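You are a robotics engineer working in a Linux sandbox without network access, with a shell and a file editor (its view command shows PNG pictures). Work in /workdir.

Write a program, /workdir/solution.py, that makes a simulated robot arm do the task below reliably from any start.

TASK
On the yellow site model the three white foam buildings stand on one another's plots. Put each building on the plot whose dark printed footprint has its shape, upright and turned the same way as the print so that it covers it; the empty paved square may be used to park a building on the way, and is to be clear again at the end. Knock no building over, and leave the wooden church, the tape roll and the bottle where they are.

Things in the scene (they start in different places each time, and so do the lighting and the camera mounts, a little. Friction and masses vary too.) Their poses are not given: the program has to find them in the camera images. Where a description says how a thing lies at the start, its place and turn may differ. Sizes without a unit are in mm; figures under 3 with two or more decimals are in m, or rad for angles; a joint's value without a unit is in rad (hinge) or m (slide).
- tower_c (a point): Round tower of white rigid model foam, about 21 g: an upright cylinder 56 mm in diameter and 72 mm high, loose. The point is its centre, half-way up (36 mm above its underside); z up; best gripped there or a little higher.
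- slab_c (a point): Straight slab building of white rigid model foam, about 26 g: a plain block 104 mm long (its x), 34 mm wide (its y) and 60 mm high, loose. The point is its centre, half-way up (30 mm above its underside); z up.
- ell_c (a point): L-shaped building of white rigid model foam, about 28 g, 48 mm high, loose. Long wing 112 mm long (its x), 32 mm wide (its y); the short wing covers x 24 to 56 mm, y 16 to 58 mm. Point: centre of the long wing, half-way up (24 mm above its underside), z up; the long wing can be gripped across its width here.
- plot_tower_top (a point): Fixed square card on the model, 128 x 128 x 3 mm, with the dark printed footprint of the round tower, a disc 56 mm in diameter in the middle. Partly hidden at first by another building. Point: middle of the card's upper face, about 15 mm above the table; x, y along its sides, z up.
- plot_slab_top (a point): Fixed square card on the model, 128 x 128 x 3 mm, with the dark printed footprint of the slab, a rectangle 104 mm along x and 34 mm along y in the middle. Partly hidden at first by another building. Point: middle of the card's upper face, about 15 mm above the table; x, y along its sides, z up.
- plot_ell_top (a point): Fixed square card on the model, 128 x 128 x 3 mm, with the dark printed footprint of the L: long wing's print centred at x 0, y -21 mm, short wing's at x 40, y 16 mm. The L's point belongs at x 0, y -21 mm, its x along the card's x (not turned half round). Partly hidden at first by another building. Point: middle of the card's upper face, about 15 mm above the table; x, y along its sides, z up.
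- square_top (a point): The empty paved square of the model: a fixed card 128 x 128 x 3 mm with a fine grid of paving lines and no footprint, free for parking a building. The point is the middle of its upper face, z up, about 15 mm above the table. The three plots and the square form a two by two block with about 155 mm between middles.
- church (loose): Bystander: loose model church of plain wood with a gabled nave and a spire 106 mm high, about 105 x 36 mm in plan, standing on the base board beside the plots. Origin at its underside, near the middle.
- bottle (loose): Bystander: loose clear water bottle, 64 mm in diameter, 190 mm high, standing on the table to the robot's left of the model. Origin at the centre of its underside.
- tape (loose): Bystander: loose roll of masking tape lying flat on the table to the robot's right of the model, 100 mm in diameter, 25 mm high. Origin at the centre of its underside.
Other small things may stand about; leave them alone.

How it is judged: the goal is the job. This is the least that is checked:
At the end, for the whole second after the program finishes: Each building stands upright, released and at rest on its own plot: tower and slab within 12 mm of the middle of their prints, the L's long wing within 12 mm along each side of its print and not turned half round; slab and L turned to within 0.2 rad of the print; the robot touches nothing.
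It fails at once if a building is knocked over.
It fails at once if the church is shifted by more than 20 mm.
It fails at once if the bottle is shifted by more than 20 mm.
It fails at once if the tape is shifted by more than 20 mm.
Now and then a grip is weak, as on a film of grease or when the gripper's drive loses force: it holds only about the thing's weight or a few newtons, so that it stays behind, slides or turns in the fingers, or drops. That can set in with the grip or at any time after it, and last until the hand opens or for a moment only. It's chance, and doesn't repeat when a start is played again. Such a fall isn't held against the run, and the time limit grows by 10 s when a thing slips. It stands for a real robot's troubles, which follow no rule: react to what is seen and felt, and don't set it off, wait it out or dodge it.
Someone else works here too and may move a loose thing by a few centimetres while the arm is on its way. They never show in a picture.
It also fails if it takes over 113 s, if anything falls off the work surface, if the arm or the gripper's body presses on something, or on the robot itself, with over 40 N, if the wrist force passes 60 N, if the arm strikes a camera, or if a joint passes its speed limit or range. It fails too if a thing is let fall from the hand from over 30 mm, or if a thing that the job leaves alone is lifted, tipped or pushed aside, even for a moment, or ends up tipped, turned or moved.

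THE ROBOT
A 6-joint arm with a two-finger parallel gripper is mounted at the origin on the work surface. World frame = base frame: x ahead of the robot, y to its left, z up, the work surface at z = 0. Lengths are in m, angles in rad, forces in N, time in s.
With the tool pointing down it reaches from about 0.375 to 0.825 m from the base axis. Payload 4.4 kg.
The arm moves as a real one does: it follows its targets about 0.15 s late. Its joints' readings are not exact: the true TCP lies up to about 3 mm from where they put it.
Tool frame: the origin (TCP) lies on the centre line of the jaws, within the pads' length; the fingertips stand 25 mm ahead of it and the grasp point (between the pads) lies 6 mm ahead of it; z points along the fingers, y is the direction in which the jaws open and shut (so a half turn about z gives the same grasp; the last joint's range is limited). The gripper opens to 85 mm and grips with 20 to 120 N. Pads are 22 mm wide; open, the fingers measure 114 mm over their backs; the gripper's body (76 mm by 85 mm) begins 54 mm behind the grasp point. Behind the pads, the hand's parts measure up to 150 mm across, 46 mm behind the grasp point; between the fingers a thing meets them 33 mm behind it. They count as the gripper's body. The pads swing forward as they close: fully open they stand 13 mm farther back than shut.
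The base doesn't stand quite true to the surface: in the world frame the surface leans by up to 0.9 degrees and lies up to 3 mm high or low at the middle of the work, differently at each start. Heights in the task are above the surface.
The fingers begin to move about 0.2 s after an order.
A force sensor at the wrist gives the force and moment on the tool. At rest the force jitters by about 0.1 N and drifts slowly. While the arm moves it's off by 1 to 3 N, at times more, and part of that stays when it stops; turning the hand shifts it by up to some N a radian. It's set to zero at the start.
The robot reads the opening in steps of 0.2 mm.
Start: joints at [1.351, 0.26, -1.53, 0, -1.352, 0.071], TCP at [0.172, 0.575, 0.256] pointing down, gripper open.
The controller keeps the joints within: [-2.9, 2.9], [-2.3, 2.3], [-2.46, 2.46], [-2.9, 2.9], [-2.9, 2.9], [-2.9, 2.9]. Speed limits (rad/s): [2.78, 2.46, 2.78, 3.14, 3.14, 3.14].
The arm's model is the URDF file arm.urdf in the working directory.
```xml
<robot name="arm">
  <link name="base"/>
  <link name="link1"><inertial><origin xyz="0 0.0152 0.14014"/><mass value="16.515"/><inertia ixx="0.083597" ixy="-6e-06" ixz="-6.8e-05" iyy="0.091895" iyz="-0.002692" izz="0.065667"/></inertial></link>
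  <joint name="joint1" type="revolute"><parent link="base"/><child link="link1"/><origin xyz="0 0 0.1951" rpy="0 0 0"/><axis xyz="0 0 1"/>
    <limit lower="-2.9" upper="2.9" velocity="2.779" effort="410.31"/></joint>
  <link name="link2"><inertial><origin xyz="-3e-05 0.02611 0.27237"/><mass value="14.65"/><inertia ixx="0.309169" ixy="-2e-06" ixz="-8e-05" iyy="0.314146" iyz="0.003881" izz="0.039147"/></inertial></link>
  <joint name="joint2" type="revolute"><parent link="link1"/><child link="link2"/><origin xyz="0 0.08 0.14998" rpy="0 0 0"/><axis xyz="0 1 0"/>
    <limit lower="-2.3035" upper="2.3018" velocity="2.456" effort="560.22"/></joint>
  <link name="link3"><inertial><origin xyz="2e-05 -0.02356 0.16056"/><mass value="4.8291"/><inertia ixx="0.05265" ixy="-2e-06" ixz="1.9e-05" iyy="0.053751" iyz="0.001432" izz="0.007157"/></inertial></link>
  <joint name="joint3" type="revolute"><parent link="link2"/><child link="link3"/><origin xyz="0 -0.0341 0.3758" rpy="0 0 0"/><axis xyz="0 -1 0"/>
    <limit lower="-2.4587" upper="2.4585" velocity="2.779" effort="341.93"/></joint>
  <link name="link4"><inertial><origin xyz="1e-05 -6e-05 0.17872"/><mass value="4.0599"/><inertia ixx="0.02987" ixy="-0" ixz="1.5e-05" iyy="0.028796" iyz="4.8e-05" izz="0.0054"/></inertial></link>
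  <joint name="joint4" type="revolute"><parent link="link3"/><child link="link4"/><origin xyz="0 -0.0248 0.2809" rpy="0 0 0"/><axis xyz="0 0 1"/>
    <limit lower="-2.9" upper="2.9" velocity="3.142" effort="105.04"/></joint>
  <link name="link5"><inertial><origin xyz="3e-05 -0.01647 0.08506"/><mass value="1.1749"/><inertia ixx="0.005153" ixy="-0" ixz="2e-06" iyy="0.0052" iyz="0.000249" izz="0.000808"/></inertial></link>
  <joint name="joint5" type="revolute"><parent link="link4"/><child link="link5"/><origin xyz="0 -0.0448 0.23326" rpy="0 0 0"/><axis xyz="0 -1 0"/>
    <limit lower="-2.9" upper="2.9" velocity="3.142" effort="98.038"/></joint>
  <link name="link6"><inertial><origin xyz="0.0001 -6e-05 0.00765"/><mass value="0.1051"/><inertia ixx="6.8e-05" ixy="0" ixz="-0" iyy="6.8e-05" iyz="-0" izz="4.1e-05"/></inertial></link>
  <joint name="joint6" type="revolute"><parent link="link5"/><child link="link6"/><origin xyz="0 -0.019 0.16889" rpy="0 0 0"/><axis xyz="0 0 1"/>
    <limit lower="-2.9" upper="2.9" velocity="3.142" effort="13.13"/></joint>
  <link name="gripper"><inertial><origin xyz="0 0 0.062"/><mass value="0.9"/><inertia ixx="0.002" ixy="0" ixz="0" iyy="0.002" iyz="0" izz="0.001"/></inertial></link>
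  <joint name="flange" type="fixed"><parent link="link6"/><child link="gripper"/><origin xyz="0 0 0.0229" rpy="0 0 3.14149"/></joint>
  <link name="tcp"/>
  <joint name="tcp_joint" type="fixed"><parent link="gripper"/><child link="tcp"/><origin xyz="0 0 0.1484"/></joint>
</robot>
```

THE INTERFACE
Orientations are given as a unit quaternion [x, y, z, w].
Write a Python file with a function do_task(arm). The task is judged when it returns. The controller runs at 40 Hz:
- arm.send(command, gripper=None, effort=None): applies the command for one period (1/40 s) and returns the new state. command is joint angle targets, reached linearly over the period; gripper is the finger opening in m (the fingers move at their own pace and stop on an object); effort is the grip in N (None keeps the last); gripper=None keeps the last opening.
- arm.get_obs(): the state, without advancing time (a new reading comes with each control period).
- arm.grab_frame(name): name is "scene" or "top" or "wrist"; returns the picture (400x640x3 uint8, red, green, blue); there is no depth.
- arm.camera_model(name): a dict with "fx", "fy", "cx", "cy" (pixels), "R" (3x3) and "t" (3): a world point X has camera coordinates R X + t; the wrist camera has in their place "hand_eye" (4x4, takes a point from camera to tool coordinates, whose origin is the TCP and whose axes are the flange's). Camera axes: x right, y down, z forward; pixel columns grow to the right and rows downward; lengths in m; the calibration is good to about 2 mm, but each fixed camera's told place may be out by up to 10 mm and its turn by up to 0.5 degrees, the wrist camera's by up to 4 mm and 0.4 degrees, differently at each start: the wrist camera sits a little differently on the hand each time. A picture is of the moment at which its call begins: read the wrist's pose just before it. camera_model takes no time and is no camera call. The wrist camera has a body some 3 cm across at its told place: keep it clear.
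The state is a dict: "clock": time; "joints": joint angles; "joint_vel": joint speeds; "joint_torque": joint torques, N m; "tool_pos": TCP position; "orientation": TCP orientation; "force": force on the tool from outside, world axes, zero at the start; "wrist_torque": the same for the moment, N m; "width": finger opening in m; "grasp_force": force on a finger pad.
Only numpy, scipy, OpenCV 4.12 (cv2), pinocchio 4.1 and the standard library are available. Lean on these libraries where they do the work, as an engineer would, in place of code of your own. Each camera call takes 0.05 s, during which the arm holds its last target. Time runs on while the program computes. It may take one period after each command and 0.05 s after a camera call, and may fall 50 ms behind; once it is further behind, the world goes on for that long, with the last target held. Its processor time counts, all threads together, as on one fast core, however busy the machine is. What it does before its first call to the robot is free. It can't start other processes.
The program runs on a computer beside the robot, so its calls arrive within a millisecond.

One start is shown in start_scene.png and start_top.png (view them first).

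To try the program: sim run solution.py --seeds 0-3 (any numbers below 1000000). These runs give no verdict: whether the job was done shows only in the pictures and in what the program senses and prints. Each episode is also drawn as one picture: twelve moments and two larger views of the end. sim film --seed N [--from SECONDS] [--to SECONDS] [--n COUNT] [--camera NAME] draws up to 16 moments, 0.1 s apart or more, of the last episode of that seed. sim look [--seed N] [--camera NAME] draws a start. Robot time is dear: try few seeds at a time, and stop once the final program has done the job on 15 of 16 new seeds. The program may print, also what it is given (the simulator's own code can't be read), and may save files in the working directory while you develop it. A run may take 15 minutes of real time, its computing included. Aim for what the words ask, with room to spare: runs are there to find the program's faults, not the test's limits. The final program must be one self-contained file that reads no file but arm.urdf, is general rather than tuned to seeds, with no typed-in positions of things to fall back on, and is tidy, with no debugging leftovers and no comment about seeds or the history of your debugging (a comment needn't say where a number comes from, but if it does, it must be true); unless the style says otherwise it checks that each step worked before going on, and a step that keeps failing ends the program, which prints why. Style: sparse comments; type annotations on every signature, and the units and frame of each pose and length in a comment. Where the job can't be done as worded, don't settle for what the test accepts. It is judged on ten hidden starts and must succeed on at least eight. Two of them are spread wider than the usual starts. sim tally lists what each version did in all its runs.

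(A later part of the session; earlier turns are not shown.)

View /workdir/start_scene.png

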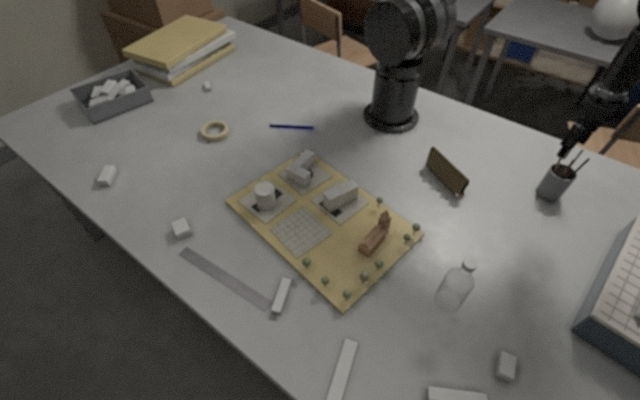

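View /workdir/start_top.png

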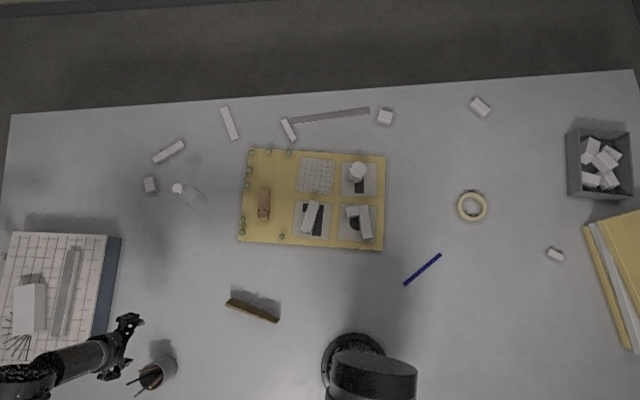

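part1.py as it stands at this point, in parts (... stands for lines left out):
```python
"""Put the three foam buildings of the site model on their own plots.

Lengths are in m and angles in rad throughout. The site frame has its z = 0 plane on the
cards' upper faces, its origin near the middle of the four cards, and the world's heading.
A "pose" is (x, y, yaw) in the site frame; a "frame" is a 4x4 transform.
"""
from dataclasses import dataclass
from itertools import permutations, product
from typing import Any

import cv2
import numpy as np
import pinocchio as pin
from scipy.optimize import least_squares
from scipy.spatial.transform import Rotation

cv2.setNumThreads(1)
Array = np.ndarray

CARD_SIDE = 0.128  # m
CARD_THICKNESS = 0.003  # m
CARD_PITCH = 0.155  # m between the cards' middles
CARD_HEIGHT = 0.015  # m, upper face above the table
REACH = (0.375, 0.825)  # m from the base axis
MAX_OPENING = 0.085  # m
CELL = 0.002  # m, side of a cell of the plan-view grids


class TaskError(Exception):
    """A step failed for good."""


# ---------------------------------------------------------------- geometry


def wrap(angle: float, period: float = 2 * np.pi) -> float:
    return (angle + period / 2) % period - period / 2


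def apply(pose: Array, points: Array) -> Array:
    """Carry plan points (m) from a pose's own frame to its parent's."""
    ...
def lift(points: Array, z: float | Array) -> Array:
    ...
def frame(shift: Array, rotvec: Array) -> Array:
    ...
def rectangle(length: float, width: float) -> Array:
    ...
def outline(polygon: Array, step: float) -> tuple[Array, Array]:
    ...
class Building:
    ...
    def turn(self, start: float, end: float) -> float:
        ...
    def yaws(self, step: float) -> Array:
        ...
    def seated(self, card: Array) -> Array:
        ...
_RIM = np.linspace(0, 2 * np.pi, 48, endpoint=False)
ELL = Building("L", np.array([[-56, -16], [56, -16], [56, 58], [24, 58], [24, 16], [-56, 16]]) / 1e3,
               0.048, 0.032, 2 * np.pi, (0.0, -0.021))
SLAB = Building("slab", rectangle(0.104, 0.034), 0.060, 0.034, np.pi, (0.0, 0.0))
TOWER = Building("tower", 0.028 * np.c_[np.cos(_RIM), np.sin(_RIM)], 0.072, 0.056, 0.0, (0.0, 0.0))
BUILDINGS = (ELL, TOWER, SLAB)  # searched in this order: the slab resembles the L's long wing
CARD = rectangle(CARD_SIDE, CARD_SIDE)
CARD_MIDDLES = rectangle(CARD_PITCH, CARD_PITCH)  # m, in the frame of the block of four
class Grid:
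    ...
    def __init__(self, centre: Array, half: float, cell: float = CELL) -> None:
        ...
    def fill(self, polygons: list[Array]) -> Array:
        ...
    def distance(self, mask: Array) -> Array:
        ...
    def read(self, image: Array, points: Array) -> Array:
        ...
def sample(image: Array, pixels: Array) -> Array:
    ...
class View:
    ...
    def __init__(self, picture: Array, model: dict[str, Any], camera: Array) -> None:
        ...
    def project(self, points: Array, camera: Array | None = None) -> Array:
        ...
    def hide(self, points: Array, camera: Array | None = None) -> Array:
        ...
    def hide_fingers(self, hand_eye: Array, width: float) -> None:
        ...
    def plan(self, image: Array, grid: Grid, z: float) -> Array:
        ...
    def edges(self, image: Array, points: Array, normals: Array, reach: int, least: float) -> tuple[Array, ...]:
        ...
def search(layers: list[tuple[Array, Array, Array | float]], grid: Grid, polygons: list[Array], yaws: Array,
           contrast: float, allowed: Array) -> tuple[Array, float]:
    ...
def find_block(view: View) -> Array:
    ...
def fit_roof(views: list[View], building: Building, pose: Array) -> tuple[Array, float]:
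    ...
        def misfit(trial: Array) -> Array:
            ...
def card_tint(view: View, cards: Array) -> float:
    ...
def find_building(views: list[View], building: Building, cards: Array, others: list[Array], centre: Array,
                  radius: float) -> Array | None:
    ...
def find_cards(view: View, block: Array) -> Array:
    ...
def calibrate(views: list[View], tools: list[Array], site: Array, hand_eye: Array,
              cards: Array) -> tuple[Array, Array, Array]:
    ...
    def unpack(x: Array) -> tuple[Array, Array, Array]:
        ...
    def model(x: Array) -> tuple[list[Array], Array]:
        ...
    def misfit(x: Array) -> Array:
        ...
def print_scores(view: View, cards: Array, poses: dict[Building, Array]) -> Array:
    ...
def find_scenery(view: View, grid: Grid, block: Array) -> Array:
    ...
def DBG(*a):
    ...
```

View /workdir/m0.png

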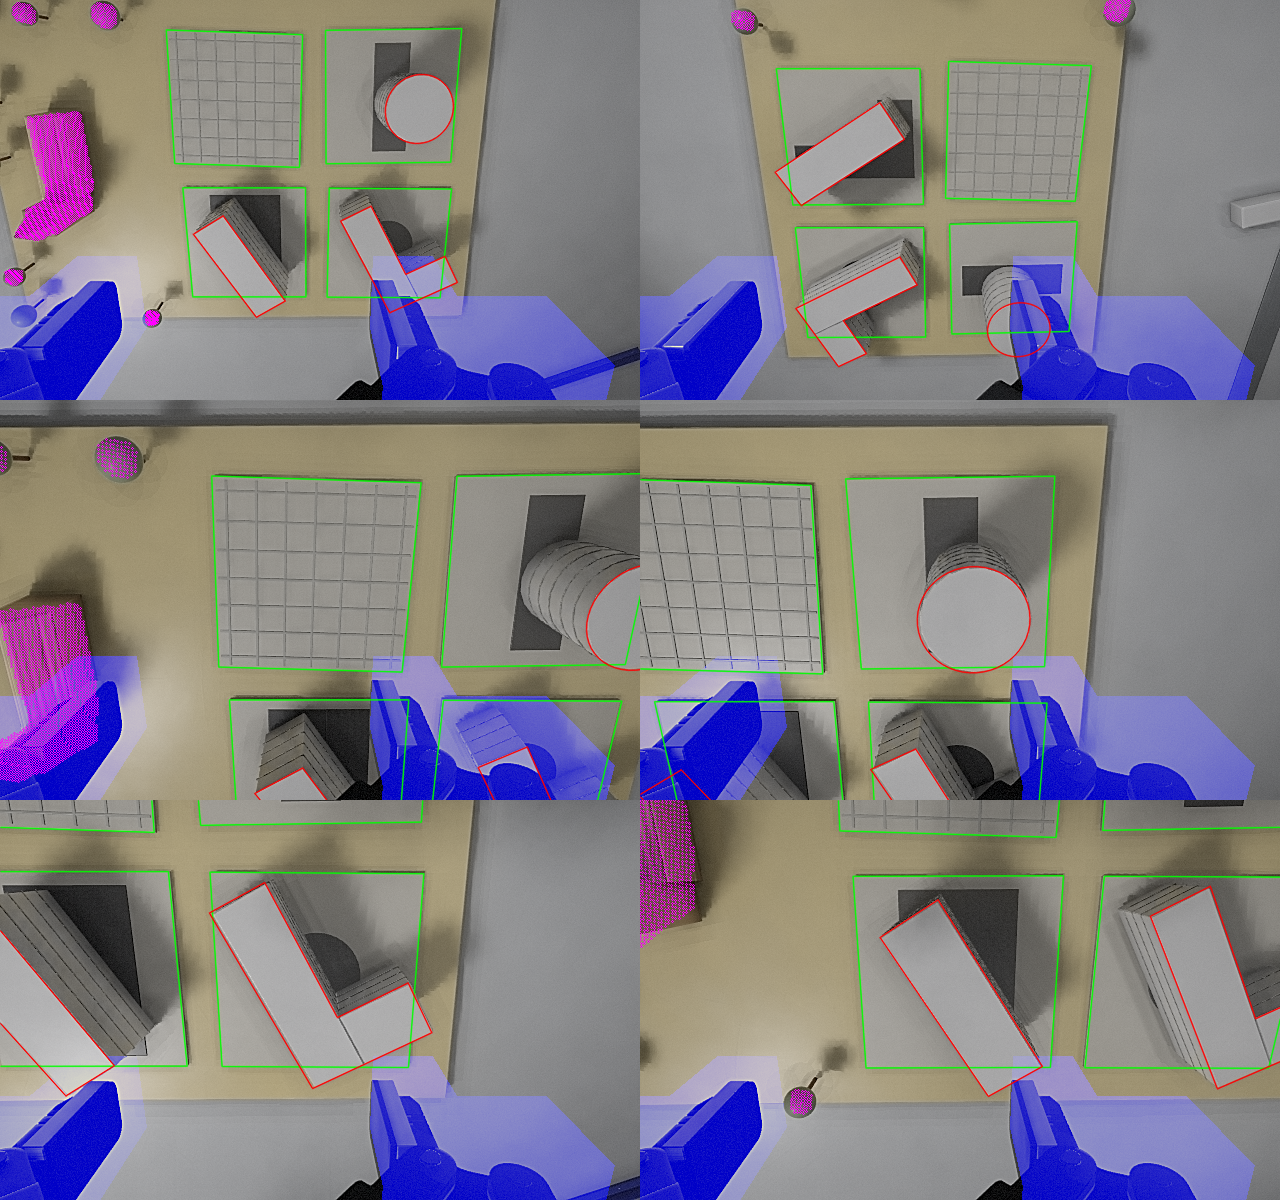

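```bash
cd /workdir; python3 - <<'E'
s=open('part1.py').read()
s=s[:s.index("def DBG")]
s=s.replace("from typing import Any\n","from typing import Any, Callable\n").replace("from scipy.optimize","from scipy.interpolate import CubicSpline\nfrom scipy.optimize")
s=s.replace('''A "pose" is (x, y, yaw) in the site frame; a "frame" is a 4x4 transform.''','''A "pose" is (x, y, yaw) and a "stance" is the downward-pointing TCP's (x, y, z, yaw), both in
the site frame; a "frame" is a 4x4 transform.''')
s=s.replace('''grids


class TaskError''','''grids

RATE = 40  # Hz
WRIST_RANGE = 2.82  # rad either way that the last joint may use
OVERVIEW_HEIGHT = 0.42  # m, TCP above the cards
SAFE_HEIGHT = 0.14  # m, TCP above the cards: the fingers clear the church
GRIP_DEPTH = 0.012  # m, TCP below the roof
POISE_HEIGHT = 0.030  # m, TCP above the roof for the last look
FINGER_ROOM = 0.030  # m, opening beyond a building's width
GRIP_FORCE = 25.0  # N
LOW_CARRY = 0.014  # m, underside above the cards: a building that slips stays standing
HIGH_CARRY = 0.105  # m, underside above the cards when the way is blocked
BUMP_FORCE = 9.0  # N
TOUCH_FORCE = 2.5  # N
PLACE_TOLERANCE = 0.005  # m
TURN_TOLERANCE = 0.08  # rad
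MAX_TRIES = 5


class TaskError''')
s=s.replace('''    """A step failed for good."""
''','''    """A step failed for good."""


class Retry(Exception):
    """A move was given up with the hand empty; look again and plan afresh."""
''')
s+='''# ---------------------------------------------------------------- motion


def ease(s: Array, start: float = 0.0, end: float = 1.0) -> Array:
    """Minimum-jerk rise from 0 to 1 while s goes from start to end."""
    s = np.clip((s - start) / (end - start), 0, 1)
    return s**3 * (10 - 15 * s + 6 * s**2)


STEPS = np.linspace(0, 1, 41)


class Robot:
    def __init__(self, arm: Any, model: pin.Model) -> None:
        self.arm, self.model, self.data = arm, model, model.createData()
        self.tcp = model.getFrameId("tcp")
        self.obs = arm.get_obs()
        self.joints = np.array(self.obs["joints"])  # rad, last target
        self.site = frame([0, 0, CARD_HEIGHT], [0, 0, 0])  # site to world
        self.optics = arm.camera_model("wrist")
        self.hand_eye = np.array(self.optics["hand_eye"])  # wrist camera to tool

    def tool(self) -> Array:
        """Tool to world frame, as read."""
        return frame(self.obs["tool_pos"], Rotation.from_quat(self.obs["orientation"]).as_rotvec())

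    def stance(self, joints: Array | None = None) -> Array:
        """Stance at the given joint angles (default: the last target), yaw not wrapped."""
        joints = self.joints if joints is None else np.asarray(joints)
        pin.framesForwardKinematics(self.model, self.data, joints)
        tool = np.linalg.inv(self.site) @ self.data.oMf[self.tcp].homogeneous
        rough = joints[0] - joints[5]
        return np.r_[tool[:3, 3], rough + wrap(np.arctan2(tool[1, 0], tool[0, 0]) - rough)]

    def solve(self, stance: Array, joints: Array) -> Array:
        """Joint angles for a stance, near the given ones."""
        goal = self.site @ frame(stance[:3], [0, 0, stance[3]]) @ np.diag([1.0, -1, -1, 1])
        for _ in range(40):
            jacobian = pin.computeFrameJacobian(self.model, self.data, joints, self.tcp, pin.LOCAL_WORLD_ALIGNED)
            now = pin.updateFramePlacement(self.model, self.data, self.tcp)
            error = np.r_[goal[:3, 3] - now.translation, pin.log3(goal[:3, :3] @ now.rotation.T)]
            if np.abs(error).max() < 1e-6:
                return joints
            joints = joints + np.clip(np.linalg.solve(jacobian, error), -0.3, 0.3)
        raise TaskError(f"the arm cannot reach {np.round(stance, 3)}")

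    def yaw_limits(self, place: Array) -> tuple[float, float]:
        """Least and greatest yaw (rad) of the hand over a place (m); site frame."""
        middle = self.solve(np.r_[place[:2], LOW_CARRY, 0.0], self.joints * [1, 1, 1, 1, 1, 0])[0]
        return middle - WRIST_RANGE, middle + WRIST_RANGE

    def send(self, joints: Array, opening: float | None = None) -> None:
        self.joints = np.array(joints)
        self.obs = self.arm.send(self.joints, gripper=opening, effort=GRIP_FORCE)

    def follow(self, stances: Array, speed: float, stop: Callable[[], bool] | None = None) -> bool:
        """Pass through stances, one for each of STEPS, at up to speed (m/s). False if stop() cut it short."""
        route = [self.joints]
        for stance in stances[1:]:
            route.append(self.solve(stance, route[-1]))
        if np.any(np.abs(route) > self.model.upperPositionLimit - 0.02):
            raise TaskError("a move would leave the joints' range")
        joint_time = np.max(np.abs(np.diff(route, axis=0)) / (0.65 * self.model.velocityLimit))
        tool_time = np.linalg.norm(np.diff(stances[:, :3], axis=0), axis=1).max() / speed
        duration = max(0.35, max(joint_time, tool_time) / STEPS[1])
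        for joints in CubicSpline(STEPS, route)(np.linspace(0, 1, int(duration * RATE) + 2)[1:]):
            self.send(joints)
            if stop and stop():
                self.send(self.joints + np.clip(self.obs["joints"] - self.joints, -0.02, 0.02))
                return False
        return True

    def move(self, goal: Array, speed: float, stop: Callable[[], bool] | None = None) -> bool:
        """Straight to a stance at up to speed (m/s)."""
        start = self.stance()
        return self.follow(start + np.outer(ease(STEPS), goal - start), speed, stop)

    def move_to_height(self, z: float, speed: float, stop: Callable[[], bool] | None = None) -> bool:
        """Straight up or down to z (m, site frame) at up to speed (m/s)."""
        return self.move(self.stance() * [1, 1, 0, 1] + [0, 0, z, 0], speed, stop)

    def travel(self, goal: Array) -> None:
        """To a stance, moving sideways and turning only above SAFE_HEIGHT (m, site frame)."""
        if max(goal[2], self.stance()[2]) < 2 * SAFE_HEIGHT:
            self.move_to_height(2 * SAFE_HEIGHT, 0.4)
        start = self.stance()
        z = start[2] + ease(STEPS) * (goal[2] - start[2])
        high = STEPS[z >= SAFE_HEIGHT]
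        stances = start + np.outer(ease(STEPS, high[0], high[-1]), goal - start)
        stances[:, 2] = z
        self.follow(stances, 0.6)
        self.settle()

    def settle(self, tolerance: float = 0.001) -> None:
        """Hold until the arm is still and within tolerance (m) of its target, for a second at most."""
        target = self.stance()
        for _ in range(RATE):
            self.send(self.joints)
            error = (self.stance(self.obs["joints"]) - target) * [1, 1, 1, 0.1]
            if np.linalg.norm(error) < tolerance and np.abs(self.obs["joint_vel"]).max() < 0.03:
                return

    def work_fingers(self, opening: float) -> float:
        """Order an opening (m), wait for the fingers to stop, and return the opening they stop at."""
        widths = []
        for step in range(2 * RATE):
            self.send(self.joints, opening)
            widths.append(self.obs["width"])
            if step > 14 and np.ptp(widths[-5:]) < 0.0005:
                break
        return widths[-1]

    def feels(self, limit: float) -> Callable[[], bool]:
        """A test for the wrist force having changed by more than limit (N) from now."""
        rest = np.array(self.obs["force"])
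        return lambda: bool(np.linalg.norm(self.obs["force"] - rest) > limit)

    def look(self) -> View:
        self.obs = self.arm.get_obs()
        camera = np.linalg.inv(self.site) @ self.tool() @ self.hand_eye
        view = View(self.arm.grab_frame("wrist"), self.optics, camera)
        view.hide_fingers(self.hand_eye, self.obs["width"])
        return view


class GripWatch:
    """Notices when a gripped building moves in the hand, from its roof's edges in the wrist
    picture and from the fingers' opening."""

    def __init__(self, robot: Robot, building: Building, pose: Array) -> None:
        """pose: where the building stands (site frame), gripped but not yet lifted."""
        self.robot, self.width, self.calls, self.slipped = robot, robot.obs["width"], 0, False
        view = robot.look()
        points, normals = outline(building.polygon, 0.002)
        self.roof = lift(apply(pose, points), building.height)  # m, site frame at the grip
        self.normals = apply(np.array([0, 0, pose[2]]), normals)
        self.camera = view.camera
        self.pixels, _, _, self.seen = self.edges(view)
        DBG("  grip seen", self.seen.sum(), "width", self.width)

    def edges(self, view: View) -> tuple[Array, ...]:
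        view.camera = self.camera
        return view.edges(view.white, self.roof, self.normals, 12, 0.012)

    def moved(self) -> bool:
        pixels, _, _, found = self.edges(self.robot.look())
        astray = (np.linalg.norm(pixels - self.pixels, axis=1) > 3.5) | ~found
        LOG("astray", self.robot.obs["clock"], astray[self.seen].mean())
        return bool(astray[self.seen].sum() > 0.35 * self.seen.sum())

    def check(self) -> bool:
        """Look now; True once the building has slipped."""
        self.slipped = self.slipped or (self.moved() and self.moved())
        return self.slipped

    def poll(self) -> bool:
        """For every control period of a move; looks only now and then."""
        self.calls += 1
        self.slipped |= abs(self.robot.obs["width"] - self.width) > 0.003
        return self.check() if self.calls % 5 == 0 else self.slipped


# ---------------------------------------------------------------- planning


@dataclass
class Carry:
    path: Array  # poses of the hand (site frame), one for each of STEPS
    height: float  # m, the building's underside above the cards on the way


def finger_outline(opening: float) -> Array:
    """Points round both fingers in plan (m, about the TCP, x along the hand's yaw) at an opening (m)."""
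    return outline(rectangle(0.030, opening + 0.040), 0.008)[0]


def opening_for(building: Building) -> float:
    """Finger opening (m) for taking and leaving it."""
    return min(building.width + FINGER_ROOM, MAX_OPENING)


def swept(path: Array, points: Array) -> Array:
    """Plan points (m, in a moving frame) at each of its poses, in the site frame."""
    moved = (points @ [1, 1j]) * np.exp(1j * path[:, 2:]) + path[:, :2] @ [[1], [1j]]
    return np.stack([moved.real, moved.imag], -1)


def grip_choices(building: Building, pose: Array, goal: Array, start_limits: tuple[float, float],
                 end_limits: tuple[float, float]) -> list[tuple[float, float, float]]:
    """(hand's yaw at the grip, turn made, turn still lacking), in rad, within the hand's yaw limits
    at either end; poses in the site frame."""
    if not building.period:
        return [(np.mean(start_limits) + yaw, 0.0, 0.0) for yaw in np.linspace(-np.pi / 2, np.pi / 2, 13)]
    least = building.turn(pose[2], goal[2])
    choices = []
    for yaw, turn in product(wrap(pose[2]) + np.pi * np.arange(-2, 3),
                             (least, least - np.copysign(building.period, least))):
        if start_limits[0] < yaw < start_limits[1]:
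            made = np.clip(yaw + turn, *end_limits) - yaw
            choices.append((yaw, made, abs(turn - made)))
    return choices


def plan_carry(building: Building, pose: Array, goal: Array, choices: list[tuple[float, float, float]],
               grid: Grid, room: Array) -> Carry:
    """The roomiest short way from pose to goal (site frame); room: each cell's distance (m) from
    the obstacles."""
    body = outline(building.polygon, 0.010)[0][::1 if building.period else 3]
    fingers, open_fingers = finger_outline(building.width), finger_outline(opening_for(building))
    progress = ease(STEPS)
    line = pose[:2] + np.outer(progress, goal[:2] - pose[:2])
    bows = list(product((0.0, -0.02, 0.02, -0.04, 0.04), repeat=2))  # m, site frame, at half-way
    best_cost, best = np.inf, None
    for yaw, turn, lacking in choices:
        if lacking > min(c[2] for c in choices) + 1.0:
            continue
        points = np.vstack([apply(np.array([0, 0, pose[2] - yaw]), body), fingers])
        ends = np.array([[*pose[:2], yaw], [*goal[:2], yaw + turn]])
        end_gap = min(grid.read(room, swept(ends, p)).min() for p in (points, open_fingers))
        for timing in ((0, 1), (0, 0.65), (0.35, 1), (0.25, 0.75))[:4 if abs(turn) > 0.3 else 1]:
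            yaws = yaw + turn * ease(STEPS, *timing)
            straight = swept(np.c_[line, yaws], points)
            for bow in bows:
                detour = np.outer(np.sin(np.pi * progress), bow)
                gaps = np.minimum(grid.read(room, straight + detour[:, None]).min(1), 0.03)
                cost = (-gaps.min() - gaps.mean() - 2 * min(end_gap, 0.02) + 0.1 * np.hypot(*bow)
                        + 0.001 * (abs(yaw) + abs(turn) / (timing[1] - timing[0]))
                        + 0.02 * (lacking > TURN_TOLERANCE / 2) + 0.02 * lacking)
                if cost < best_cost:
                    low = gaps.min() >= min(0.008, end_gap - CELL)
                    best_cost, best = cost, (Carry(np.c_[line + detour, yaws], LOW_CARRY if low else HIGH_CARRY), end_gap)
                    info = (yaw, turn, lacking, timing, bow, gaps.min(), end_gap, low)
    DBG("  plan", *[np.round(i, 3) for i in info])
    if best[1] <= 0:
        raise Retry(f"no room for the fingers or the {building.name}")
    return best[0]


# ---------------------------------------------------------------- the job


class Job:
    def __init__(self, robot: Robot) -> None:
        self.robot = robot
        self.block = np.zeros(3)  # pose of the block of four cards, site frame
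        self.cards = np.zeros((4, 3))  # poses, site frame
        self.poses: dict[Building, Array] = {}  # site frame
        self.plots: dict[Building, int] = {}  # index of each building's own card
        self.goals: dict[Building, Array] = {}  # poses, site frame
        self.evidence = np.zeros((4, len(BUILDINGS), 4))
        self.grid = Grid(np.zeros(2), 0.32)
        self.scenery = self.grid.fill([])

    def viewpoint(self, height: float, turn: float) -> Array:
        """Stance at a height (m, site frame), turned (rad) from the block's yaw, from which the
        wrist camera sees the block's middle above the gap between the fingers."""
        mount = np.diag([1.0, -1, -1, 1]) @ self.robot.hand_eye
        ray = mount[:3, :3] @ [-0.09, -0.09, 1]
        aim = mount[:3, 3] - ray * (height + mount[2, 3]) / ray[2]
        pose = self.block + [0, 0, turn]
        return np.r_[apply(pose, -aim[:2]), height, pose[2]]

    def survey(self) -> None:
        """Find the cards, the plane they lie in and the wrist camera's true mount."""
        robot = self.robot
        optics = robot.arm.camera_model("top")
        to_camera = pin.SE3(np.array(optics["R"]), np.array(optics["t"])).homogeneous
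        rough = find_block(View(robot.arm.grab_frame("top"), optics, np.linalg.inv(to_camera @ robot.site)))
        robot.site = robot.site @ frame([*rough[:2], 0], [0, 0, 0])
        self.block = np.array([0, 0, rough[2]])
        robot.move_to_height(robot.stance()[2] + 0.06, 0.3)
        views, tools = [], []
        for height, turn in ((OVERVIEW_HEIGHT, 1.3), (0.24, -1.1), (OVERVIEW_HEIGHT, 0.0)):
            robot.travel(self.viewpoint(height, turn))
            views.append(robot.look())
            tools.append(robot.tool())
        cards = find_cards(views[-1], self.block)
        robot.site, robot.hand_eye, self.cards = calibrate(views, tools, robot.site, robot.hand_eye, cards)
        self.block[:2] = self.cards[:, :2].mean(0)
        self.scenery = find_scenery(views[0], self.grid, self.block)
        if not self.update([views[2], views[0]]):
            self.overview()

    def footprints(self, but: Building) -> list[Array]:
        """Polygons (m, site frame) of the other buildings."""
        return [apply(pose, b.polygon) for b, pose in self.poses.items() if b is not but]

    def update(self, views: list[View]) -> bool:
        """Take the buildings' poses and the prints from views of the whole block; False if one is not seen."""
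        expected, self.poses = self.poses, {}
        for building, pose in expected.items():
            pose, share = fit_roof(views, building, pose)
            if share > 0.8:
                self.poses[building] = pose
        for building in BUILDINGS:
            if building not in self.poses:
                pose = find_building(views, building, self.cards, self.footprints(building), self.block[:2], 0.2)
                if pose is None:
                    print(f"the {building.name} is not seen upright")
                    return False
                self.poses[building] = pose
        self.scenery |= find_scenery(views[0], self.grid, self.block)
        self.evidence += sum(print_scores(view, self.cards, self.poses) for view in views)
        fit = self.evidence.max(2)
        order = max(permutations(range(4), 3), key=lambda cards: fit[list(cards), range(3)].sum())
        for j, (building, card) in enumerate(zip(BUILDINGS, order)):
            self.plots[building] = card
            quarter = self.evidence[card, j].argmax()
            self.goals[building] = building.seated(self.cards[card] + [0, 0, quarter * np.pi / 2])
        return True

    def overview(self) -> None:
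        views = []
        for turn in (0.0, 0.8, -0.8):
            self.robot.travel(self.viewpoint(OVERVIEW_HEIGHT, turn))
            views.insert(0, self.robot.look())
            if self.update(views):
                return
        raise TaskError("not all three buildings are seen standing on the model")

    def miss(self, building: Building) -> tuple[float, float]:
        """Distance (m) and turn (rad) between a building and its print."""
        pose, goal = self.poses[building], self.goals[building]
        return float(np.linalg.norm(pose[:2] - goal[:2])), abs(building.turn(pose[2], goal[2]))

    def card_under(self, building: Building) -> int:
        return int(np.linalg.norm(self.cards[:, :2] - self.poses[building][:2], axis=1).argmin())

    def centred(self, building: Building, card: int) -> Array:
        """Pose (site frame) of a building in the middle of a card, turned as its print is."""
        return building.seated(np.r_[self.cards[card, :2], self.goals[building][2]])

    def next_move(self) -> tuple[Building, Array] | None:
        """The building to move next and its goal pose (site frame); None when all are in place."""
        astray = [b for b in BUILDINGS if np.any(np.greater(self.miss(b), (PLACE_TOLERANCE, TURN_TOLERANCE)))]
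        if not astray:
            return None
        under = {b: self.card_under(b) for b in BUILDINGS}
        ready = [b for b in astray if all(under[o] != self.plots[b] for o in BUILDINGS if o is not b)]
        if ready:
            building = min(ready, key=self.miss)
            goal = self.goals[building]
        else:
            # Parking the one with the diagonal trip leaves only moves between neighbouring cards.
            building = max(astray, key=lambda b: np.linalg.norm(self.cards[under[b], :2] - self.cards[self.plots[b], :2]))
            free = set(range(4)) - set(under.values())
            goal = self.centred(building, min(free, key=lambda card: card in self.plots.values()))
        room = self.grid.distance(self.grid.fill([apply(goal, building.polygon)]))
        for other in BUILDINGS:
            rim = apply(self.poses[other], outline(other.polygon, 0.004)[0])
            if other is not building and self.grid.read(room, rim).min() < 0.015:
                return other, self.centred(other, under[other])
        return building, goal

    def plan(self, building: Building, goal: Array, hand_yaw: float | None = None) -> Carry:
        """Plan taking a building to a goal pose (site frame), with about that yaw (rad) at the grip if given."""
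        pose = self.poses[building]
        choices = grip_choices(building, pose, goal, self.robot.yaw_limits(pose), self.robot.yaw_limits(goal))
        if hand_yaw is not None:
            choices = [c for c in choices if abs(c[0] - hand_yaw) < 0.13]
            if not choices:
                raise Retry(f"the {building.name} has been turned")
        side = CARD_PITCH + CARD_SIDE + 0.14
        blocked = self.grid.fill(self.footprints(building)) | self.scenery
        blocked |= 1 - self.grid.fill([apply(self.block, rectangle(side, side))])
        return plan_carry(building, pose, goal, choices, self.grid, self.grid.distance(blocked))

    def approach(self, building: Building, goal: Array) -> Carry:
        """Bring the open fingers just above a building, following it if it has been moved, and
        return the plan for taking it to the goal pose (site frame)."""
        robot = self.robot
        carry = self.plan(building, goal)
        robot.send(robot.joints, opening_for(building))
        robot.travel(np.insert(carry.path[0], 2, building.height + POISE_HEIGHT))
        view, planned = robot.look(), dict(self.poses)
        pose, share = fit_roof([view], building, planned[building])
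        DBG("  poise", (pose - planned[building]) * 1e3, share, robot.obs["clock"])
        if share < 0.7 or np.linalg.norm(pose[:2] - planned[building][:2]) > 0.005:
            raise Retry(f"the {building.name} has been moved")
        self.poses[building] = pose
        return self.plan(building, goal, carry.path[0, 2])

    def grip(self, building: Building, hand: Array) -> GripWatch:
        """Lower the hand at a pose (site frame) round a building and close it."""
        robot = self.robot
        if not robot.move(np.insert(hand, 2, building.height - GRIP_DEPTH), 0.09, robot.feels(BUMP_FORCE)):
            raise Retry(f"the fingers met something beside the {building.name}")
        robot.settle()
        pose, share = fit_roof([robot.look()], building, self.poses[building])
        DBG("  bottom", (pose - self.poses[building]) * 1e3, share, robot.obs["clock"])
        if share < 0.5 or np.linalg.norm(pose[:2] - hand[:2]) > 0.006:
            raise Retry(f"the {building.name} is not between the fingers")
        width = robot.work_fingers(0.0)
        if abs(width - building.width) > 0.005:
            robot.work_fingers(opening_for(building))
            raise Retry(f"the fingers closed to {width * 1e3:.0f} mm on the {building.name}")
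        return GripWatch(robot, building, self.poses[building])

    def set_down(self, building: Building, rest: float, early: float) -> None:
        """Lower until the building touches, which should be at TCP height rest (m, site frame) but
        may be up to early (m) sooner, and let go."""
        robot = self.robot
        if robot.stance()[2] > rest + early:
            robot.move_to_height(rest + early, 0.12, robot.feels(BUMP_FORCE))
        robot.settle()
        start = robot.stance()
        drop = np.array([0, 0, rest - 0.004 - start[2], 0])
        t = robot.follow(start + np.outer(STEPS, drop), 0.008, robot.feels(TOUCH_FORCE))
        DBG("  touch", not t, (robot.stance(robot.obs["joints"])[2] - rest) * 1e3, robot.obs["clock"])
        robot.work_fingers(opening_for(building))

    def transfer(self, building: Building, goal: Array) -> None:
        """Take a building to a goal pose (site frame); on a slip or a bump, stand it down on the way."""
        robot = self.robot
        carry = self.approach(building, goal)
        watch = self.grip(building, carry.path[0])
        rest = robot.stance(robot.obs["joints"])[2]
        robot.move_to_height(rest + LOW_CARRY, 0.06)
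        robot.settle(0.003)
        arrived = False
        if not watch.check():
            stances = np.insert(carry.path, 2, rest + carry.height, axis=1)
            if carry.height > LOW_CARRY:
                robot.move(stances[0], 0.15)
            bumped = robot.feels(BUMP_FORCE)
            # Over other things there is nowhere to stand it down before the end.
            arrived = robot.follow(stances, 0.14, lambda: bumped() or (watch.poll() and carry.height == LOW_CARRY))
            if not arrived and carry.height > LOW_CARRY:
                raise TaskError(f"the {building.name} struck something while lifted")
        hand = np.delete(robot.stance(), 2)
        self.poses[building] = np.r_[hand[:2], self.poses[building][2] + hand[2] - carry.path[0, 2]]
        self.set_down(building, rest, min(carry.height, 0.035) if watch.check() or not arrived else 0.003)
        if watch.slipped or not arrived:
            raise Retry(f"the {building.name} {'slipped in the fingers' if watch.slipped else 'bumped into something'}")

    def run(self) -> None:
        self.survey()
        tries = dict.fromkeys(BUILDINGS, 0)
        while move := self.next_move():
            building, goal = move
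            tries[building] += 1
            if tries[building] > MAX_TRIES + 2:
                raise TaskError(f"the {building.name} is still not on its plot after {MAX_TRIES + 2} tries")
            print(f"{self.robot.obs['clock']:5.1f} s: moving the {building.name}")
            try:
                self.transfer(building, goal)
            except Retry as reason:
                print(f"{self.robot.obs['clock']:5.1f} s: {reason}")
            self.robot.send(self.robot.joints)
            self.overview()
        for building in BUILDINGS:
            distance, turn = self.miss(building)
            print(f"the {building.name} stands {distance * 1e3:.1f} mm and {turn:.3f} rad from its print")


def do_task(arm: Any) -> None:
    try:
        Job(Robot(arm, pin.buildModelFromUrdf("arm.urdf"))).run()
    except TaskError as reason:
        print(f"stopped: {reason}")
'''
open('work.py','w').write(s)
E
cat > tail.py <<'E'


import pickle as _pk, time as _time
_REC = dict(steps=[], frames=[], log=[])
def DBG(*a):
    with np.printoptions(precision=3, suppress=True, linewidth=200): print(*a)
def LOG(*a): _REC["log"].append(a)
class _Proxy:
    def __init__(s, arm): s.a = arm
    def get_obs(s): return s.a.get_obs()
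    def camera_model(s, n): return s.a.camera_model(n)
    def send(s, c, gripper=None, effort=None):
        o = s.a.send(c, gripper=gripper, effort=effort); _REC["steps"].append((np.array(c), gripper, o)); return o
    def grab_frame(s, n):
        o = s.a.get_obs(); im = s.a.grab_frame(n); _REC["frames"].append((n, o, im)); return im
_do = do_task
def do_task(arm):
    try: _do(_Proxy(arm))
    finally:
        n = f"data/d{_time.time_ns()}.pkl"; print(n); _pk.dump(_REC, open(n, "wb"))
E
cat work.py tail.py > dev.py; sim run dev.py --seeds 1-2
```

```text
seed 1: stopped at 6.93 s: the program stopped with an error, or used up its computing time (6.93 s, 0.26 s of it while the program computed)
  peaks (forces smoothed over 0.04 s; joint_speed as a share of its limit): {'wrist_N': 1.73, 'joint_speed': 0.64}
  printed:
    Traceback (most recent call last):
    numpy._core._exceptions._UFuncOutputCastingError: Cannot cast ufunc 'multiply' output from dtype('float64') to dtype('bool') with casting rule 'same_kind'
    
    During handling of the above exception, another exception occurred:
    
    Traceback (most recent call last):
      File "/workdir/dev.py", line 870, in do_task
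        try: _do(_Proxy(arm))
             ~~~^^^^^^^^^^^^^
      File "/workdir/dev.py", line 850, in do_task
        Job(Robot(arm, pin.buildModelFromUrdf("arm.urdf"))).run()
        ~~~~~~~~~~~~~~~~~~~~~~~~~~~~~~~~~~~~~~~~~~~~~~~~~~~~~~~^^
      File "/workdir/dev.py", line 838, in run
        self.transfer(building, goal)
        ~~~~~~~~~~~~~^^^^^^^^^^^^^^^^
      File "/workdir/dev.py", line 807, in transfer
        carry = self.approach(building, goal)
      File "/workdir/dev.py", line 764, in approach
        carry = self.plan(building, goal)
      File "/workdir/dev.py", line 758, in plan
        return plan_carry(building, pose, goal, choices, self.grid, self.grid.distance(blocked))
      File "/workdir/dev.py", line 625, in plan_carry
        DBG("  plan", *[np.round(i, 3) for i in info])
                        ~~~~~~~~^^^^^^
    numpy._core._exceptions._UFuncOutputCastingError: Cannot cast ufunc 'multiply' output from dtype('float64') to dtype('bool') with casting rule 'same_kind'
    card [ 0.098 -0.069  0.175] 0.7283386588096619
    card [0.069 0.082 0.145] 0.7590191960334778
    card [-0.082  0.051  0.175] 0.6581832766532898
    card [-0.055 -0.1    0.175] 0.6352923512458801
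    calib mm/mrad [ 2.445 -3.205  7.541  3.771 -2.009  0.085  0.326  1.558 -0.033] med 0.11124667891977995 in 0.9899280575539569 695
    L [-0.05  -0.089  3.801] 0.7816585302352905 0.9236947791164659
    tower [ 0.1   -0.084  0.333] 0.8176774382591248 0.9893617021276596
    slab [-0.076  0.044  0.733] 0.7779949307441711 1.0
      6.9 s: moving the slab
    data/d1799219704993504442.pkl
seed 2: stopped at 7.37 s: the program stopped with an error, or used up its computing time (7.37 s, 0.3 s of it while the program computed)
  peaks (forces smoothed over 0.04 s; joint_speed as a share of its limit): {'wrist_N': 1.72, 'joint_speed': 0.64}
  printed:
    Traceback (most recent call last):
    numpy._core._exceptions._UFuncOutputCastingError: Cannot cast ufunc 'multiply' output from dtype('float64') to dtype('bool') with casting rule 'same_kind'
    
    During handling of the above exception, another exception occurred:
    
    Traceback (most recent call last):
      File "/workdir/dev.py", line 870, in do_task
        try: _do(_Proxy(arm))
             ~~~^^^^^^^^^^^^^
      File "/workdir/dev.py", line 850, in do_task
        Job(Robot(arm, pin.buildModelFromUrdf("arm.urdf"))).run()
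        ~~~~~~~~~~~~~~~~~~~~~~~~~~~~~~~~~~~~~~~~~~~~~~~~~~~~~~~^^
      File "/workdir/dev.py", line 838, in run
        self.transfer(building, goal)
        ~~~~~~~~~~~~~^^^^^^^^^^^^^^^^
      File "/workdir/dev.py", line 807, in transfer
        carry = self.approach(building, goal)
      File "/workdir/dev.py", line 764, in approach
        carry = self.plan(building, goal)
      File "/workdir/dev.py", line 758, in plan
        return plan_carry(building, pose, goal, choices, self.grid, self.grid.distance(blocked))
      File "/workdir/dev.py", line 625, in plan_carry
        DBG("  plan", *[np.round(i, 3) for i in info])
                        ~~~~~~~~^^^^^^
    numpy._core._exceptions._UFuncOutputCastingError: Cannot cast ufunc 'multiply' output from dtype('float64') to dtype('bool') with casting rule 'same_kind'
    card [ 0.052 -0.088 -0.215] 0.7621961832046509
    card [ 0.08   0.064 -0.155] 0.7327097058296204
    card [-0.078  0.09  -0.245] 0.6702746152877808
    card [-0.1   -0.062 -0.215] 0.7025472521781921
    calib mm/mrad [-0.314  8.473 -5.503  0.392 -3.331 -0.272 -1.536 -1.603 -0.457] med 0.1166833939368587 in 0.9957386363636364 704
    L [-0.072  0.075  0.253] 0.8093062043190002 0.988
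    tower [ 0.042 -0.087  0.283] 0.799012303352356 0.9583333333333334
    slab [0.084 0.066 2.521] 0.8514537811279297 0.9619565217391305
      7.3 s: moving the tower
    data/d1799219705052996279.pkl
seed 1 drawn, picture: /workdir/pics/film_7_1.png
seed 2 drawn, picture: /workdir/pics/film_7_2.png
2 run
```

```bash
cd /workdir; sed -i 's/gaps.min(), end_gap, low)/gaps.min(), end_gap, int(low))/' work.py; rm data/d*; cat work.py tail.py > dev.py; sim run dev.py --seeds 1-2
```

```text
seed 1: stopped at 17.52 s: the force at the wrist passed 60 N (17.52 s, 1.5 s of it while the program computed)
  peaks (forces smoothed over 0.04 s; joint_speed as a share of its limit): {'wrist_N': 60.09, 'joint_speed': 0.64}
  printed:
    card [ 0.098 -0.069  0.175] 0.7283878326416016
    card [0.069 0.082 0.145] 0.758877694606781
    card [-0.082  0.051  0.175] 0.6580623984336853
    card [-0.055 -0.1    0.175] 0.6361063718795776
    calib mm/mrad [ 2.444 -3.1    7.53   3.791 -2.01   0.086  0.314  1.509 -0.016] med 0.11009255547495118 in 0.9899280575539569 695
    L [-0.05  -0.089  3.801] 0.7819160223007202 0.9156626506024096
    tower [ 0.1   -0.084  0.323] 0.817819356918335 0.9893617021276596
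    slab [-0.076  0.044  0.733] 0.7776535153388977 1.0
      6.9 s: moving the slab
      plan 0.733 -0.544 0.0 [0 1] [0. 0.] 0.03 0.052 1
      poise [-0.19   0.407  2.535] 0.7608695652173914 10.35
      plan 0.736 -0.547 0.0 [0 1] [0. 0.] 0.03 0.052 1
      bottom [-0.8    0.135 -8.95 ] 0.8958333333333334 11.875
      grip seen 37 width 0.033735
      touch True -0.9360067690362545 17.425
    data/d1799219747826825159.pkl
seed 2: stopped at 70.46 s: the program stopped with an error, or used up its computing time (70.46 s, 1.68 s of it while the program computed)
  peaks (forces smoothed over 0.04 s; joint_speed as a share of its limit): {'wrist_N': 56.76, 'joint_speed': 0.64}
  printed:
    Traceback (most recent call last):
      File "/workdir/dev.py", line 872, in do_task
        n = f"data/d{_time.time_ns()}.pkl"; print(n); _pk.dump(_REC, open(n, "wb"))
                                                      ~~~~~~~~^^^^^^^^^^^^^^^^^^^^^
    OSError: [Errno 27] File too large
    card [ 0.052 -0.088 -0.215] 0.7624735832214355
    card [ 0.08   0.064 -0.155] 0.733457088470459
    card [-0.078  0.09  -0.245] 0.6704451441764832
    card [-0.1   -0.062 -0.215] 0.7026523351669312
    calib mm/mrad [-0.31   8.434 -5.509  0.41  -3.31  -0.27  -1.496 -1.646 -0.447] med 0.1115169895747131 in 0.9957386363636364 704
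    L [-0.072  0.075  0.253] 0.8091509938240051 0.988
    tower [ 0.042 -0.087  0.281] 0.7985250353813171 0.9583333333333334
    slab [0.084 0.066 2.521] 0.8518640398979187 0.9565217391304348
      7.3 s: moving the tower
      plan -0.038 0.0 0.0 [0 1] [0. 0.] 0.03 0.049 1
      poise [  0.191  -0.023 617.177] 0.8958333333333334 10.7083
      plan -0.038 0.0 0.0 [0 1] [0. 0.] 0.03 0.049 1
      bottom [  0.267   0.055 666.983] 0.7419354838709677 12.6083
      grip seen 21 width 0.05536
      touch True 0.4613265659705601 18.7333
     21.4 s: moving the slab
      plan -0.62 0.399 0.0 [0 1] [0. 0.] 0.03 0.05 1
      poise [-1.347  0.689 -7.341] 0.6956521739130435 23.3833
     23.4 s: the slab has been moved
     25.2 s: moving the slab
      plan -0.62 0.399 0.0 [0 1] [0. 0.] 0.03 0.048 1
      poise [-1.205  0.722 -4.948] 0.7608695652173914 27.0833
      plan -0.625 0.404 0.0 [0 1] [0. 0.] 0.03 0.047 1
      bottom [  0.149   0.466 -10.453] 0.6530612244897959 28.7583
      grip seen 37 width 0.033735
      touch True 4.4640534844972155 34.1583
     34.7 s: the slab slipped in the fingers
     36.5 s: moving the slab
      plan -0.364 0.143 0.0 [0 1] [0. 0.] 0.03 0.072 1
      poise [-0.411  0.063 -0.2  ] 0.782608695652174 38.6333
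      plan -0.364 0.143 0.0 [0 1] [0. 0.] 0.03 0.072 1
      bottom [  0.126   0.847 -22.853] 0.6875 40.5333
      grip seen 37 width 0.033735
      touch True -0.17453803735817397 44.3333
     46.5 s: moving the L
      plan 0.253 -0.398 0.0 [0 1] [0. 0.] 0.03 0.057 1
      poise [-1.362  0.299 -0.658] 0.7017543859649122 48.8083
      plan 0.252 -0.397 0.0 [0 1] [0. 0.] 0.03 0.057 1
      bottom [-0.275  0.882 -0.315] 0.6142857142857143 50.4333
      grip seen 61 width 0.031659
      touch True -0.8844603716994526 56.0333
     58.3 s: moving the tower
      plan 0.007 0.0 0.0 [0 1] [0. 0.] 0.03 0.054 1
      poise [ -0.167  -0.171 610.593] 0.8125 60.5083
      plan 0.006 0.0 0.0 [0 1] [0. 0.] 0.03 0.054 1
      bottom [ -0.136   0.254 167.16 ] 0.7419354838709677 62.0833
      grip seen 21 width 0.05536
      touch True 0.1404238394037971 67.5833
    the L stands 1.8 mm and 0.001 rad from its print
    the tower stands 1.6 mm and 0.000 rad from its print
    the slab stands 0.6 mm and 0.004 rad from its print
    data/d1799219801284406173.pkl
seed 1 drawn, picture: /workdir/pics/film_9_1.png
seed 2 drawn, picture: /workdir/pics/film_9_2.png
2 run
```

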